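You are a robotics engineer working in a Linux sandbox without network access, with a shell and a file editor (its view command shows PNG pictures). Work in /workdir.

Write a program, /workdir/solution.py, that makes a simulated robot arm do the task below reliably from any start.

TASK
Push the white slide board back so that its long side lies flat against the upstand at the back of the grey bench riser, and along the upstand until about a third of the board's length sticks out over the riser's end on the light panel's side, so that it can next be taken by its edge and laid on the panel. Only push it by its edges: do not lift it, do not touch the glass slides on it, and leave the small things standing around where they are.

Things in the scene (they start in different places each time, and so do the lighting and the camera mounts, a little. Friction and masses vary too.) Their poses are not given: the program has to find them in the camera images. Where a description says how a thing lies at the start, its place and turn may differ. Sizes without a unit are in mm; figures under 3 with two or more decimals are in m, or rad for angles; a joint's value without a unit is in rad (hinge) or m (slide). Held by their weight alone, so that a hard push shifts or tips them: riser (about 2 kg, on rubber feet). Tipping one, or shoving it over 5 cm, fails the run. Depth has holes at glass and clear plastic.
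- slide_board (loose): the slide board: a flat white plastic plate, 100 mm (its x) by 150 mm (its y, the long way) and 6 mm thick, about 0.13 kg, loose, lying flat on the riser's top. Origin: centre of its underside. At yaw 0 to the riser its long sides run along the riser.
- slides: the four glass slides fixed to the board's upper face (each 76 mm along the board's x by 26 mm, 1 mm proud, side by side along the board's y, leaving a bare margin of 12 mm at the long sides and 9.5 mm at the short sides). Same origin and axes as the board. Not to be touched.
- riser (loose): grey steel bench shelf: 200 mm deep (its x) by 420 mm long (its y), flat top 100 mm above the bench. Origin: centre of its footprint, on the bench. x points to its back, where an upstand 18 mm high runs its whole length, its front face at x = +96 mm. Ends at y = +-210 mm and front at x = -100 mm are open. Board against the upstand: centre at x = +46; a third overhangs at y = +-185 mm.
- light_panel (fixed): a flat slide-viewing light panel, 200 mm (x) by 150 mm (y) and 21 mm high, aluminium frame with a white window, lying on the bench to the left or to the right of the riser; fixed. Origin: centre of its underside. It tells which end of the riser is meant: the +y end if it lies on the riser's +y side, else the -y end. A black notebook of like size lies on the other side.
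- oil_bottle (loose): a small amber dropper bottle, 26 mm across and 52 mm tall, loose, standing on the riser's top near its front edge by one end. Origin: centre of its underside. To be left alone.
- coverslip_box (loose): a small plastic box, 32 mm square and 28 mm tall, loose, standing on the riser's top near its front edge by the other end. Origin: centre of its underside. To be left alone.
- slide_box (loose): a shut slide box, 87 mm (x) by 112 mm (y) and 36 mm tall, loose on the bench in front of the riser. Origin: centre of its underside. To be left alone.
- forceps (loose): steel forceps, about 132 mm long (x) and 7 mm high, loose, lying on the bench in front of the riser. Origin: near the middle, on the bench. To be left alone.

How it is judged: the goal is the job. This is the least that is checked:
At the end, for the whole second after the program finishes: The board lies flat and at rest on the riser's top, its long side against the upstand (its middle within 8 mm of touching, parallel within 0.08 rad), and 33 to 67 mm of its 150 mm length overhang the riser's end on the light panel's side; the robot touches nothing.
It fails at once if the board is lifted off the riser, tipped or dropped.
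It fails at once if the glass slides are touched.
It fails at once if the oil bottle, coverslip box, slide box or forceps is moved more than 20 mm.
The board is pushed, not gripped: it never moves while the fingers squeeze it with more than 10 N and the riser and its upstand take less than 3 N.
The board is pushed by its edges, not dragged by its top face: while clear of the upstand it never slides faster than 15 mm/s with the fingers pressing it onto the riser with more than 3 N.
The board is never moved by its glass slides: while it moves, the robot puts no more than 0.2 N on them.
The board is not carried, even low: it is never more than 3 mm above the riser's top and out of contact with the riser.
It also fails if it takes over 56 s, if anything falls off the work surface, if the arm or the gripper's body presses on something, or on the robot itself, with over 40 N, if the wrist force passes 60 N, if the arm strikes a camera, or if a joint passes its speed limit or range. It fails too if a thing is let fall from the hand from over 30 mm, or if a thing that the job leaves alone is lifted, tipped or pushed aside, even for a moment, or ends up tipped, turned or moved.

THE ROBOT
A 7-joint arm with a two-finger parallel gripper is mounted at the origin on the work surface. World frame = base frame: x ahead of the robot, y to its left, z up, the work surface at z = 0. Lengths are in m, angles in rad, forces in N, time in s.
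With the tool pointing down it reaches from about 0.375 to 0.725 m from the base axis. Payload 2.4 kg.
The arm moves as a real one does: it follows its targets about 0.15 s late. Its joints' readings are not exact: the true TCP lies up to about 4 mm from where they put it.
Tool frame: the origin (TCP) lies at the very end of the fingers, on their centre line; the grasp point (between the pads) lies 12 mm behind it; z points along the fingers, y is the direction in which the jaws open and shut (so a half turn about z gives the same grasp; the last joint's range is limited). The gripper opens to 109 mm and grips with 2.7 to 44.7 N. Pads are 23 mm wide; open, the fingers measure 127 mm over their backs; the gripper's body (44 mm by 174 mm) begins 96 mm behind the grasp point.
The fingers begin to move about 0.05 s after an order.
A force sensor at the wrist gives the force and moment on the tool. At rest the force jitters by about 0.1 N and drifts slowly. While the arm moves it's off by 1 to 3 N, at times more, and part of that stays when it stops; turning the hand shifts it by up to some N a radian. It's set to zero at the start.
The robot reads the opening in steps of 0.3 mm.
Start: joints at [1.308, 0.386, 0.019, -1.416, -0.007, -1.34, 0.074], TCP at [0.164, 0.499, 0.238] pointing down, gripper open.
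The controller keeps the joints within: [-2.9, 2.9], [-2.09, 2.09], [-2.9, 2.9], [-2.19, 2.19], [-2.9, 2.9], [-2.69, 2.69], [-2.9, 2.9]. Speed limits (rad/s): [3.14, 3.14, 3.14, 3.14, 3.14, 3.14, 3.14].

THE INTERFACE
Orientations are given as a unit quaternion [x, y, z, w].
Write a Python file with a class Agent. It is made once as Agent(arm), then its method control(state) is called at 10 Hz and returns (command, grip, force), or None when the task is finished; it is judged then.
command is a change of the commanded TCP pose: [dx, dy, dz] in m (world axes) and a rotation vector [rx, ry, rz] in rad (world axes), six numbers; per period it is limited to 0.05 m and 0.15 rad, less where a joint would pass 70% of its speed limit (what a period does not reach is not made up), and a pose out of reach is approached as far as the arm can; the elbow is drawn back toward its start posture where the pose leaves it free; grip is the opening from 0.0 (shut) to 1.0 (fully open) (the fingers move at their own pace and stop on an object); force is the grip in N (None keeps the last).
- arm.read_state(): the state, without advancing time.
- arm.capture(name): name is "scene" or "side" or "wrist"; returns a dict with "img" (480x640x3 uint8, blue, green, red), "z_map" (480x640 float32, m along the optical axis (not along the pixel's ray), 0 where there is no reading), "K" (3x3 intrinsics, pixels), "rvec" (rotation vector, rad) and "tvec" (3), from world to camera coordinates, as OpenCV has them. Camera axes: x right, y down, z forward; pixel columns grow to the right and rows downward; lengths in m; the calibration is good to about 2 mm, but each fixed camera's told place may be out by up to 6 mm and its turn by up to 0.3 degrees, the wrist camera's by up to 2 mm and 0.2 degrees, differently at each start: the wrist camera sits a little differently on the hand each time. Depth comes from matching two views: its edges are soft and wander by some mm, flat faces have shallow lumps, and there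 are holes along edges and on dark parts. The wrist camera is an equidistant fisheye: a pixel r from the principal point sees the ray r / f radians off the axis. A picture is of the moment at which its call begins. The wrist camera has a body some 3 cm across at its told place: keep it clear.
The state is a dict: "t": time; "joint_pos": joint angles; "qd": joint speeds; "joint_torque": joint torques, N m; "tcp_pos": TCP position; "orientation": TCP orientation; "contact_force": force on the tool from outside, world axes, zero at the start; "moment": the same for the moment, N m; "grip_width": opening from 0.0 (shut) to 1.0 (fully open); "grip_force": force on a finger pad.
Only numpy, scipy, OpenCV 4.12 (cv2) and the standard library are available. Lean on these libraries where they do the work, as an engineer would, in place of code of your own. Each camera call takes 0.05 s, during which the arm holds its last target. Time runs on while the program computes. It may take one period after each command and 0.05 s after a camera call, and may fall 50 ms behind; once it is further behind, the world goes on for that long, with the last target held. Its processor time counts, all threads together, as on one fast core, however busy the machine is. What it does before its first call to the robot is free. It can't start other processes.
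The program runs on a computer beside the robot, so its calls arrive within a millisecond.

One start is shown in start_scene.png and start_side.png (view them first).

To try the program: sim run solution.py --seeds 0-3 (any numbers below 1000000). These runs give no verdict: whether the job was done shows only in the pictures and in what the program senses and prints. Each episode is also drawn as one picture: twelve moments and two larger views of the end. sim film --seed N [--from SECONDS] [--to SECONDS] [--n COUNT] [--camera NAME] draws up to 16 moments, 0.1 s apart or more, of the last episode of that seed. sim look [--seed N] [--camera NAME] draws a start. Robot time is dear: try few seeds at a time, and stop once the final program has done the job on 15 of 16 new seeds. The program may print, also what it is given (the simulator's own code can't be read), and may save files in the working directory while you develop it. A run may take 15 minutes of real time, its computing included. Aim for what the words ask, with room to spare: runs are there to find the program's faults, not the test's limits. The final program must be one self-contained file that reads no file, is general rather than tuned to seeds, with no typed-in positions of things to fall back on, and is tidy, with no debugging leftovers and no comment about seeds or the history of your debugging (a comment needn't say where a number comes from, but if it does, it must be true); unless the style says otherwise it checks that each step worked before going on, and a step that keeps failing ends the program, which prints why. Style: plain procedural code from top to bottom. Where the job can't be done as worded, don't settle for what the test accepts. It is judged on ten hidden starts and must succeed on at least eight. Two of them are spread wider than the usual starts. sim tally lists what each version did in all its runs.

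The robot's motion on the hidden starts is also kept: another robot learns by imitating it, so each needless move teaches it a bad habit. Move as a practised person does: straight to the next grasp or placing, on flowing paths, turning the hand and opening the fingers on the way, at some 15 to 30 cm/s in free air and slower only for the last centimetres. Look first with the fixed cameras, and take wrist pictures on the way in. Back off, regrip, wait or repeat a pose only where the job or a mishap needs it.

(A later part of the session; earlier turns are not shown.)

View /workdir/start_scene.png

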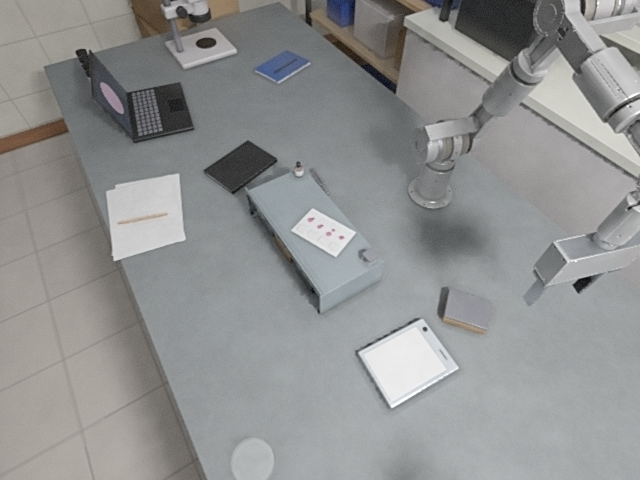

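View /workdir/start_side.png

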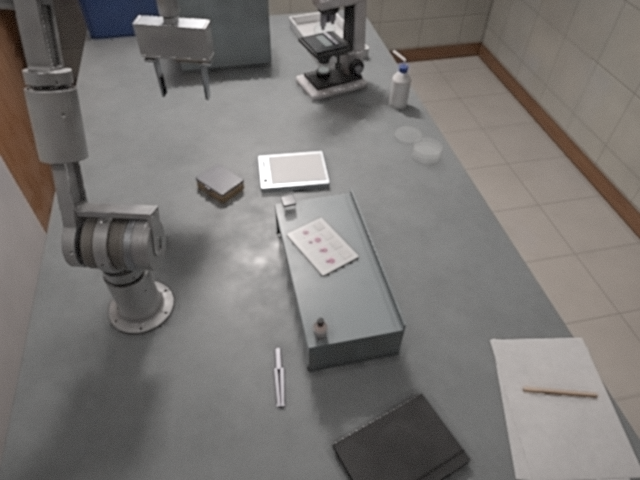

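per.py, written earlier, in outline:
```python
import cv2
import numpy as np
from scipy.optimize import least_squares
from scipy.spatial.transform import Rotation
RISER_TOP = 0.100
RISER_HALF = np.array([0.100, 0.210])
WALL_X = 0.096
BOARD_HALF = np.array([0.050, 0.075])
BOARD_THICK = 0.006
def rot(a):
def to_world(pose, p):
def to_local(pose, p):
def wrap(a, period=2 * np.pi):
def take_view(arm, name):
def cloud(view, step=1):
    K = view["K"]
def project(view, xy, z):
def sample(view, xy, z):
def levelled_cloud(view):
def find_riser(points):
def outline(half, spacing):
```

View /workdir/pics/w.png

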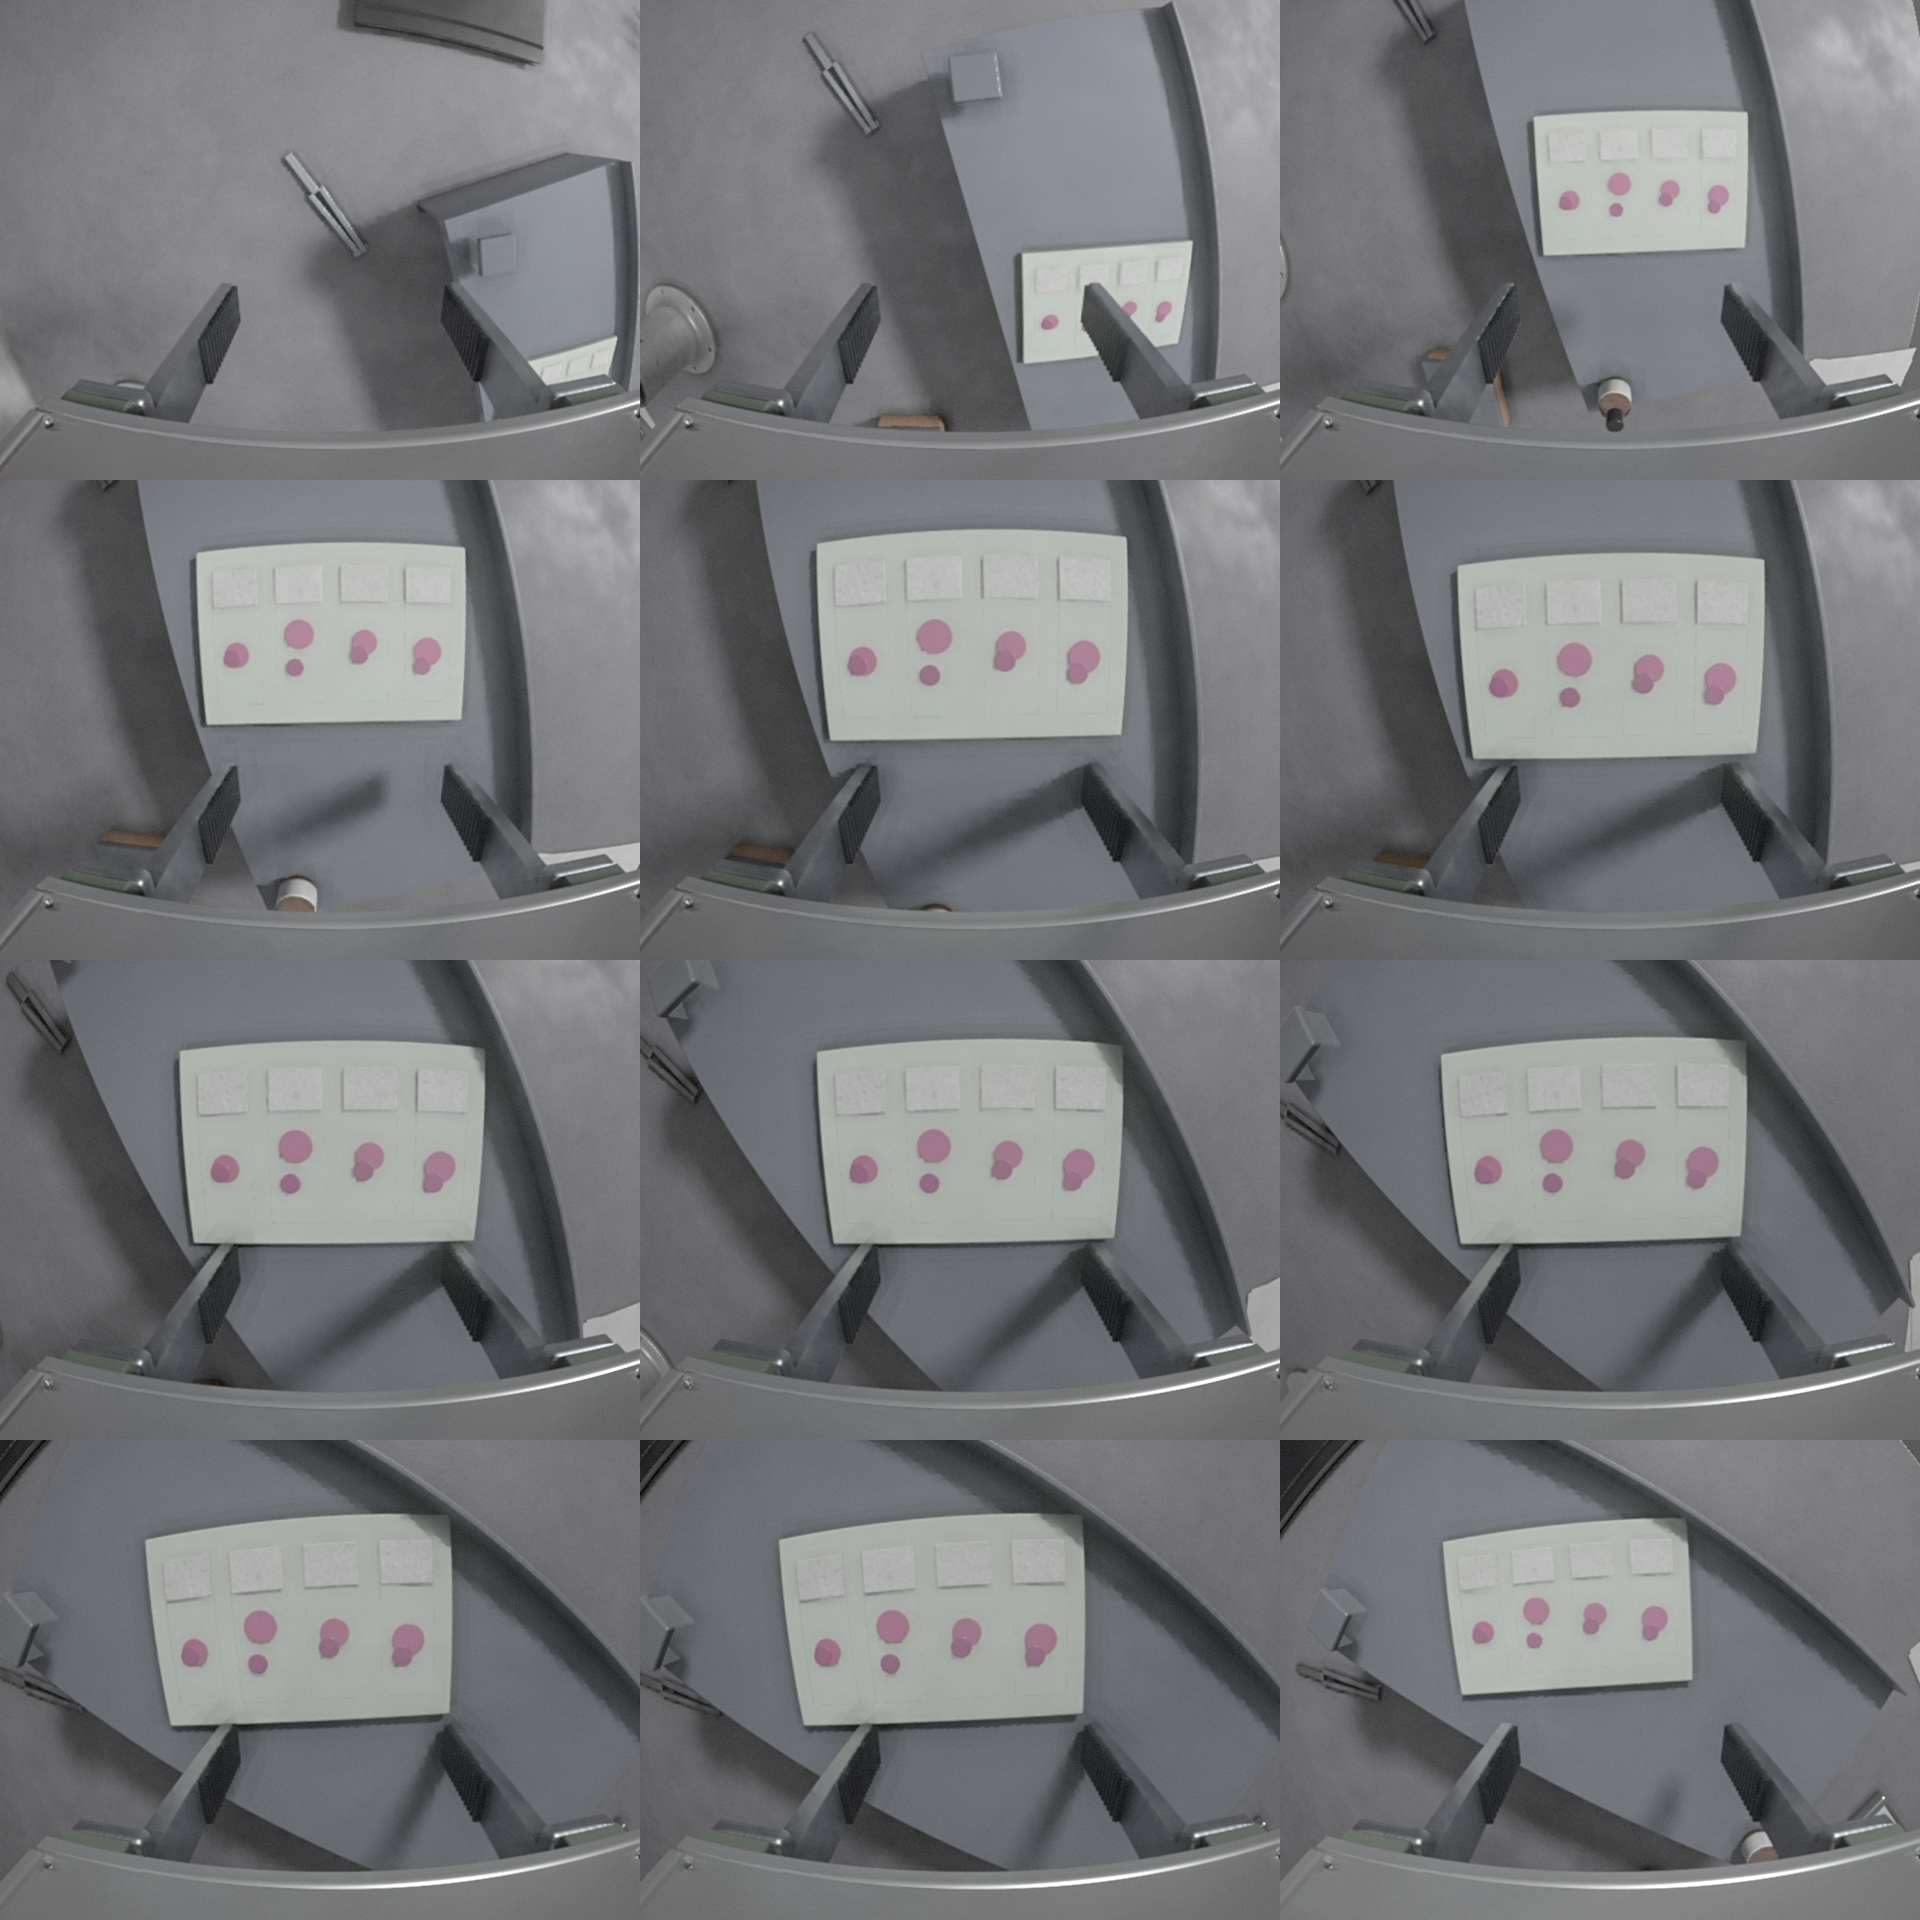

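```bash
cd /workdir; cat >> per.py <<'E'


def edge_offsets(view, points, normals, z, reach):
    """How far along each normal the brightness falls most steeply, and by how much."""
    step = 0.0005
    shifts = np.arange(-reach, reach + step / 2, step)
    profiles = sample(view, points[:, None] + shifts[:, None] * normals[:, None], z)
    fall = np.nan_to_num(profiles[:, :-4] - profiles[:, 4:])
    k = np.argmax(fall, 1).clip(2, fall.shape[1] - 3)
    window = k[:, None] + np.arange(-2, 3)
    weights = np.take_along_axis(fall, window, 1).clip(1e-3) ** 2
    return (shifts[2:-2][window] * weights).sum(1) / weights.sum(1), fall.max(1)


def fit_board(view, pose, z, reaches=(0.018, 0.006, 0.003)):
    points, normals = outline(BOARD_HALF, 0.004)
    for reach in reaches:
        offsets, contrast = edge_offsets(view, to_world(pose, points), normals @ rot(pose[2]).T, z, reach)
        seen = contrast > 15
        p, n, offsets = points[seen], normals[seen], offsets[seen]
        A = np.c_[n, p[:, 0] * n[:, 1] - p[:, 1] * n[:, 0], (p * n).sum(1)]
        fit = least_squares(lambda x: A @ x - offsets, np.zeros(4), jac=lambda x: A, loss="cauchy", f_scale=reach / 8, x_scale=[1,1,15,15])
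        pose = np.r_[to_world(pose, fit.x[:2]), pose[2] + fit.x[2]]
        shrink = 1 / (1 + fit.x[3])
        pose[:2] = view["origin"][:2] + (pose[:2] - view["origin"][:2]) * shrink
        z = view["origin"][2] + (z - view["origin"][2]) * shrink
    return pose, z, np.sum(abs(fit.fun) < 0.0008) / len(points)
E
cat > t2.py <<'E'
from per import *
import pickle,time,sys
class A:
    def __init__(s,d): s.d=d
    def capture(s,n): return s.d
np.set_printoptions(precision=1,suppress=True,linewidth=200)
for f in sys.argv[1:]:
  log,pics,r,b=pickle.load(open(f,'rb'));print(b*1e3)
  ims=[]
  for st,c,tag in pics[3:]:
    v=take_view(A(c),'wrist');t=time.process_time();bb,z,q=fit_board(v,b,.106);t=time.process_time()-t
    if q>.6:b=bb
    M=Rotation.from_quat(st['orientation']).as_matrix();h=np.r_[st['tcp_pos'][:2],np.arctan2(M[1,0],M[0,0])]
    P,g=cloud(v,4);L=to_local(r,P[:,:2]);m=(abs(P[:,2]-.1)<.008)&(abs(L)<[.08,.19]).all(1)&(abs(to_local(b,P[:,:2]))>BOARD_HALF+.01).any(1)
    print(tag,'%.2f'%st['t'],bb*1e3,'z %.1f dz %.1f tcpz %.1f q %.2f'%(z*1e3-6,np.median(P[m,2])*1e3,st['tcp_pos'][2]*1e3,q),np.r_[to_local(h,bb[:2]),bb[2]-h[2]]*1e3,round(t,3),(M.T@(v['origin']-st['tcp_pos']))*1e3)
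E
python3 t2.py logs/e1*
```

```text
[ 451.5  -82.3 -149. ]
go 2.24 [ 448.4  -81.4 -158.9] z 101.1 dz 101.8 tcpz 196.6 q 0.81 [  92.8 -175.7 -359.1] 0.01 [  83.2   -5.7 -177.6]
go 2.79 [ 449.1  -83.1 -156.5] z 101.7 dz 101.7 tcpz 185.6 q 0.95 [ 89.  -33.  -72.2] 0.006 [  83.3   -5.7 -177.6]
go 3.34 [ 448.9  -81.3 -151.2] z 99.8 dz 101.8 tcpz 175.4 q 1.00 [72.4  0.1 -2.6] 0.005 [  83.2   -5.6 -177.6]
go 3.79 [ 448.9  -81.3 -151.5] z 99.5 dz 101.7 tcpz 132.9 q 1.00 [73.9  0.1 -3.7] 0.004 [  83.2   -5.6 -177.6]
up 7.24 [ 448.8  -81.4 -151.6] z 100.6 dz 101.8 tcpz 103.4 q 1.00 [74.5  0.1 -5.7] 0.004 [  83.3   -5.7 -177.6]
push 7.99 [ 449.1  -81.4 -151.5] z 100.5 dz 101.8 tcpz 104.7 q 1.00 [63.   0.2 -3.4] 0.004 [  83.2   -5.7 -177.6]
push 8.34 [455.3 -79.5 -72.6] z 100.5 dz 101.8 tcpz 104.5 q 1.00 [60.6  0.2 -2.2] 0.005 [  83.2   -5.7 -177.6]
push 8.69 [464.1 -77.5  17.6] z 100.6 dz 101.7 tcpz 104.5 q 1.00 [60.5  0.3  0.4] 0.006 [  83.2   -5.7 -177.6]
push 9.04 [473.3 -76.9  23.4] z 100.7 dz 101.6 tcpz 104.5 q 1.00 [60.5  0.3  0.4] 0.005 [  83.2   -5.7 -177.6]
push 9.39 [482.3 -76.8  23.4] z 100.8 dz 101.6 tcpz 104.5 q 1.00 [60.6  0.3  0.6] 0.006 [  83.2   -5.6 -177.6]
push 9.74 [489.6 -76.6  22.2] z 100.4 dz 101.6 tcpz 104.5 q 1.00 [60.2  0.3 -0.5] 0.006 [  83.2   -5.7 -177.6]
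push 10.09 [492.8 -76.6  21.7] z 100.5 dz 101.6 tcpz 104.5 q 1.00 [60.3  0.3 -1. ] 0.005 [  83.2   -5.7 -177.6]
push 10.44 [495.4 -76.5  22.4] z 100.6 dz 101.6 tcpz 104.5 q 0.70 [60.4  0.3  0.5] 0.006 [  83.2   -5.7 -177.6]
push 10.79 [495.4 -76.5  21.7] z 100.6 dz 101.6 tcpz 104.4 q 0.71 [60.2  0.3  0.2] 0.006 [  83.2   -5.7 -177.6]
end 11.14 [495.5 -76.5  20.7] z 100.7 dz 101.6 tcpz 104.2 q 0.70 [60.2  0.4 -0.6] 0.007 [  83.2   -5.7 -177.6]
end 11.69 [495.6 -76.5  20.9] z 100.8 dz 101.6 tcpz 103.8 q 0.70 [60.4  0.5 -0.5] 0.007 [  83.2   -5.7 -177.6]
end 12.14 [495.1 -76.5  21.9] z 101.4 dz 101.7 tcpz 110.9 q 0.70 [66.5 -0.  -1.1] 0.007 [  83.2   -5.6 -177.6]
end 12.59 [495.6 -76.6  21.8] z 101.8 dz 101.8 tcpz 150.5 q 0.70 [65.2  0.2 -1. ] 0.007 [  83.2   -5.6 -177.6]
[ 563.9   17.5 1447.2]
go 2.27 [ 558.6   16.6 1467. ] z 103.1 dz 103.2 tcpz 197.5 q 0.88 [ -45.9 -110.7   66.7] 0.009 [  83.3   -5.7 -177.6]
go 2.83 [ 559.4   15.9 1467.7] z 102.2 dz 103.0 tcpz 186.5 q 1.00 [ 53.3 -17.9  39.1] 0.007 [  83.2   -5.7 -177.6]
go 3.38 [ 559.6   15.9 1467.7] z 102.2 dz 103.1 tcpz 175.8 q 1.00 [75.3  6.2 18.8] 0.005 [  83.3   -5.7 -177.6]
go 3.83 [ 559.5   16.  1467.8] z 102.0 dz 103.0 tcpz 132.7 q 1.00 [75.5  5.3 19.4] 0.007 [  83.2   -5.7 -177.6]
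up 7.17 [ 559.6   16.  1468.1] z 102.1 dz 103.1 tcpz 103.0 q 1.00 [75.7  4.8 21.4] 0.005 [  83.2   -5.7 -177.6]
push 7.92 [ 559.5   16.  1467.7] z 102.1 dz 103.1 tcpz 105.4 q 1.00 [64.6  5.2 20.1] 0.006 [  83.2   -5.7 -177.6]
push 8.28 [ 562.1   21.5 1384.8] z 102.1 dz 103.1 tcpz 106.3 q 1.00 [61.2  5.1 11.4] 0.006 [  83.2   -5.7 -177.6]
push 8.62 [ 565.6   29.9 1234.7] z 102.1 dz 103.0 tcpz 106.3 q 1.00 [61.1  5.   9.7] 0.007 [  83.2   -5.7 -177.6]
push 8.97 [ 569.5   38.1 1099.2] z 102.1 dz 103.0 tcpz 106.2 q 1.00 [61.7  5.8 21.7] 0.007 [  83.3   -5.7 -177.6]
push 9.32 [568.7  50.8 958.5] z 102.0 dz 103.0 tcpz 106.3 q 1.00 [62.  14.2 32.1] 0.008 [  83.2   -5.6 -177.6]
push 9.68 [570.1  64.  812.7] z 102.0 dz 103.0 tcpz 107.0 q 1.00 [61.5 20.3 28.9] 0.008 [  83.3   -5.7 -177.6]
end 10.12 [572.   71.5 727.7] z 102.0 dz 102.9 tcpz 106.2 q 1.00 [62.2 22.1 55.1] 0.007 [  83.2   -5.7 -177.6]
end 10.68 [572.   72.4 715.3] z 102.1 dz 103.0 tcpz 105.6 q 1.00 [62.4 25.7 52.9] 0.005 [  83.2   -5.7 -177.6]
end 11.12 [571.6  72.5 713.7] z 102.2 dz 103.0 tcpz 112.1 q 1.00 [69.  33.  68.1] 0.006 [  83.2   -5.7 -177.6]
end 11.57 [571.7  72.5 713.6] z 102.3 dz 103.1 tcpz 151.6 q 1.00 [66.7 33.  65.9] 0.006 [  83.2   -5.6 -177.6]
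```

```bash
cd /workdir; cat > t3.py <<'E'
from per import *
import pickle,time,sys
import matplotlib
E
python3 -c "import matplotlib" ; cat > t3.py <<'E'
from per import *
import pickle,time,sys
class A:
    def __init__(s,d): s.d=d
    def capture(s,n): return s.d
rows=[]
for f in sys.argv[1:]:
  log,pics,r,b=pickle.load(open(f,'rb'))
  for k in (4,5,-5):
    v=take_view(A(pics[k][1]),'wrist')
    g=np.stack(np.meshgrid(np.arange(.14,-.14,-.001),np.arange(.26,-.26,-.001),indexing='ij'),-1)
    uv=project(v,to_world(r,g),.102);o=cv2.remap(v['img'],uv,None,1)
    P,_=cloud(v);Z=np.zeros((480,640),'f4');Z[v['z_map']>0]=P[:,2];zz=cv2.remap(Z,uv,None,0)
    c=cv2.applyColorMap(np.clip((zz-.07)/.06*255,0,255).astype('u1'),cv2.COLORMAP_TURBO);c[zz==0]=255
    L=to_local(r,P[:,:2]);s=np.zeros_like(o);m=(abs(L[:,1])<.15)&(abs(L[:,0])<.129)&(P[:,2]>.0)&(P[:,2]<.139)
    s[((.14-P[m,2])*2000).astype(int).clip(0,279),((L[m,0]+.13)*2000).astype(int)]=255
    rows.append(np.hstack([o,c,s]))
cv2.imwrite('pics/w.png',np.vstack(rows))
E
python3 t3.py logs/e1*
```

View /workdir/pics/w.png

```text
Traceback (most recent call last):
  File "<string>", line 1, in <module>
    import matplotlib
ModuleNotFoundError: No module named 'matplotlib'
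```

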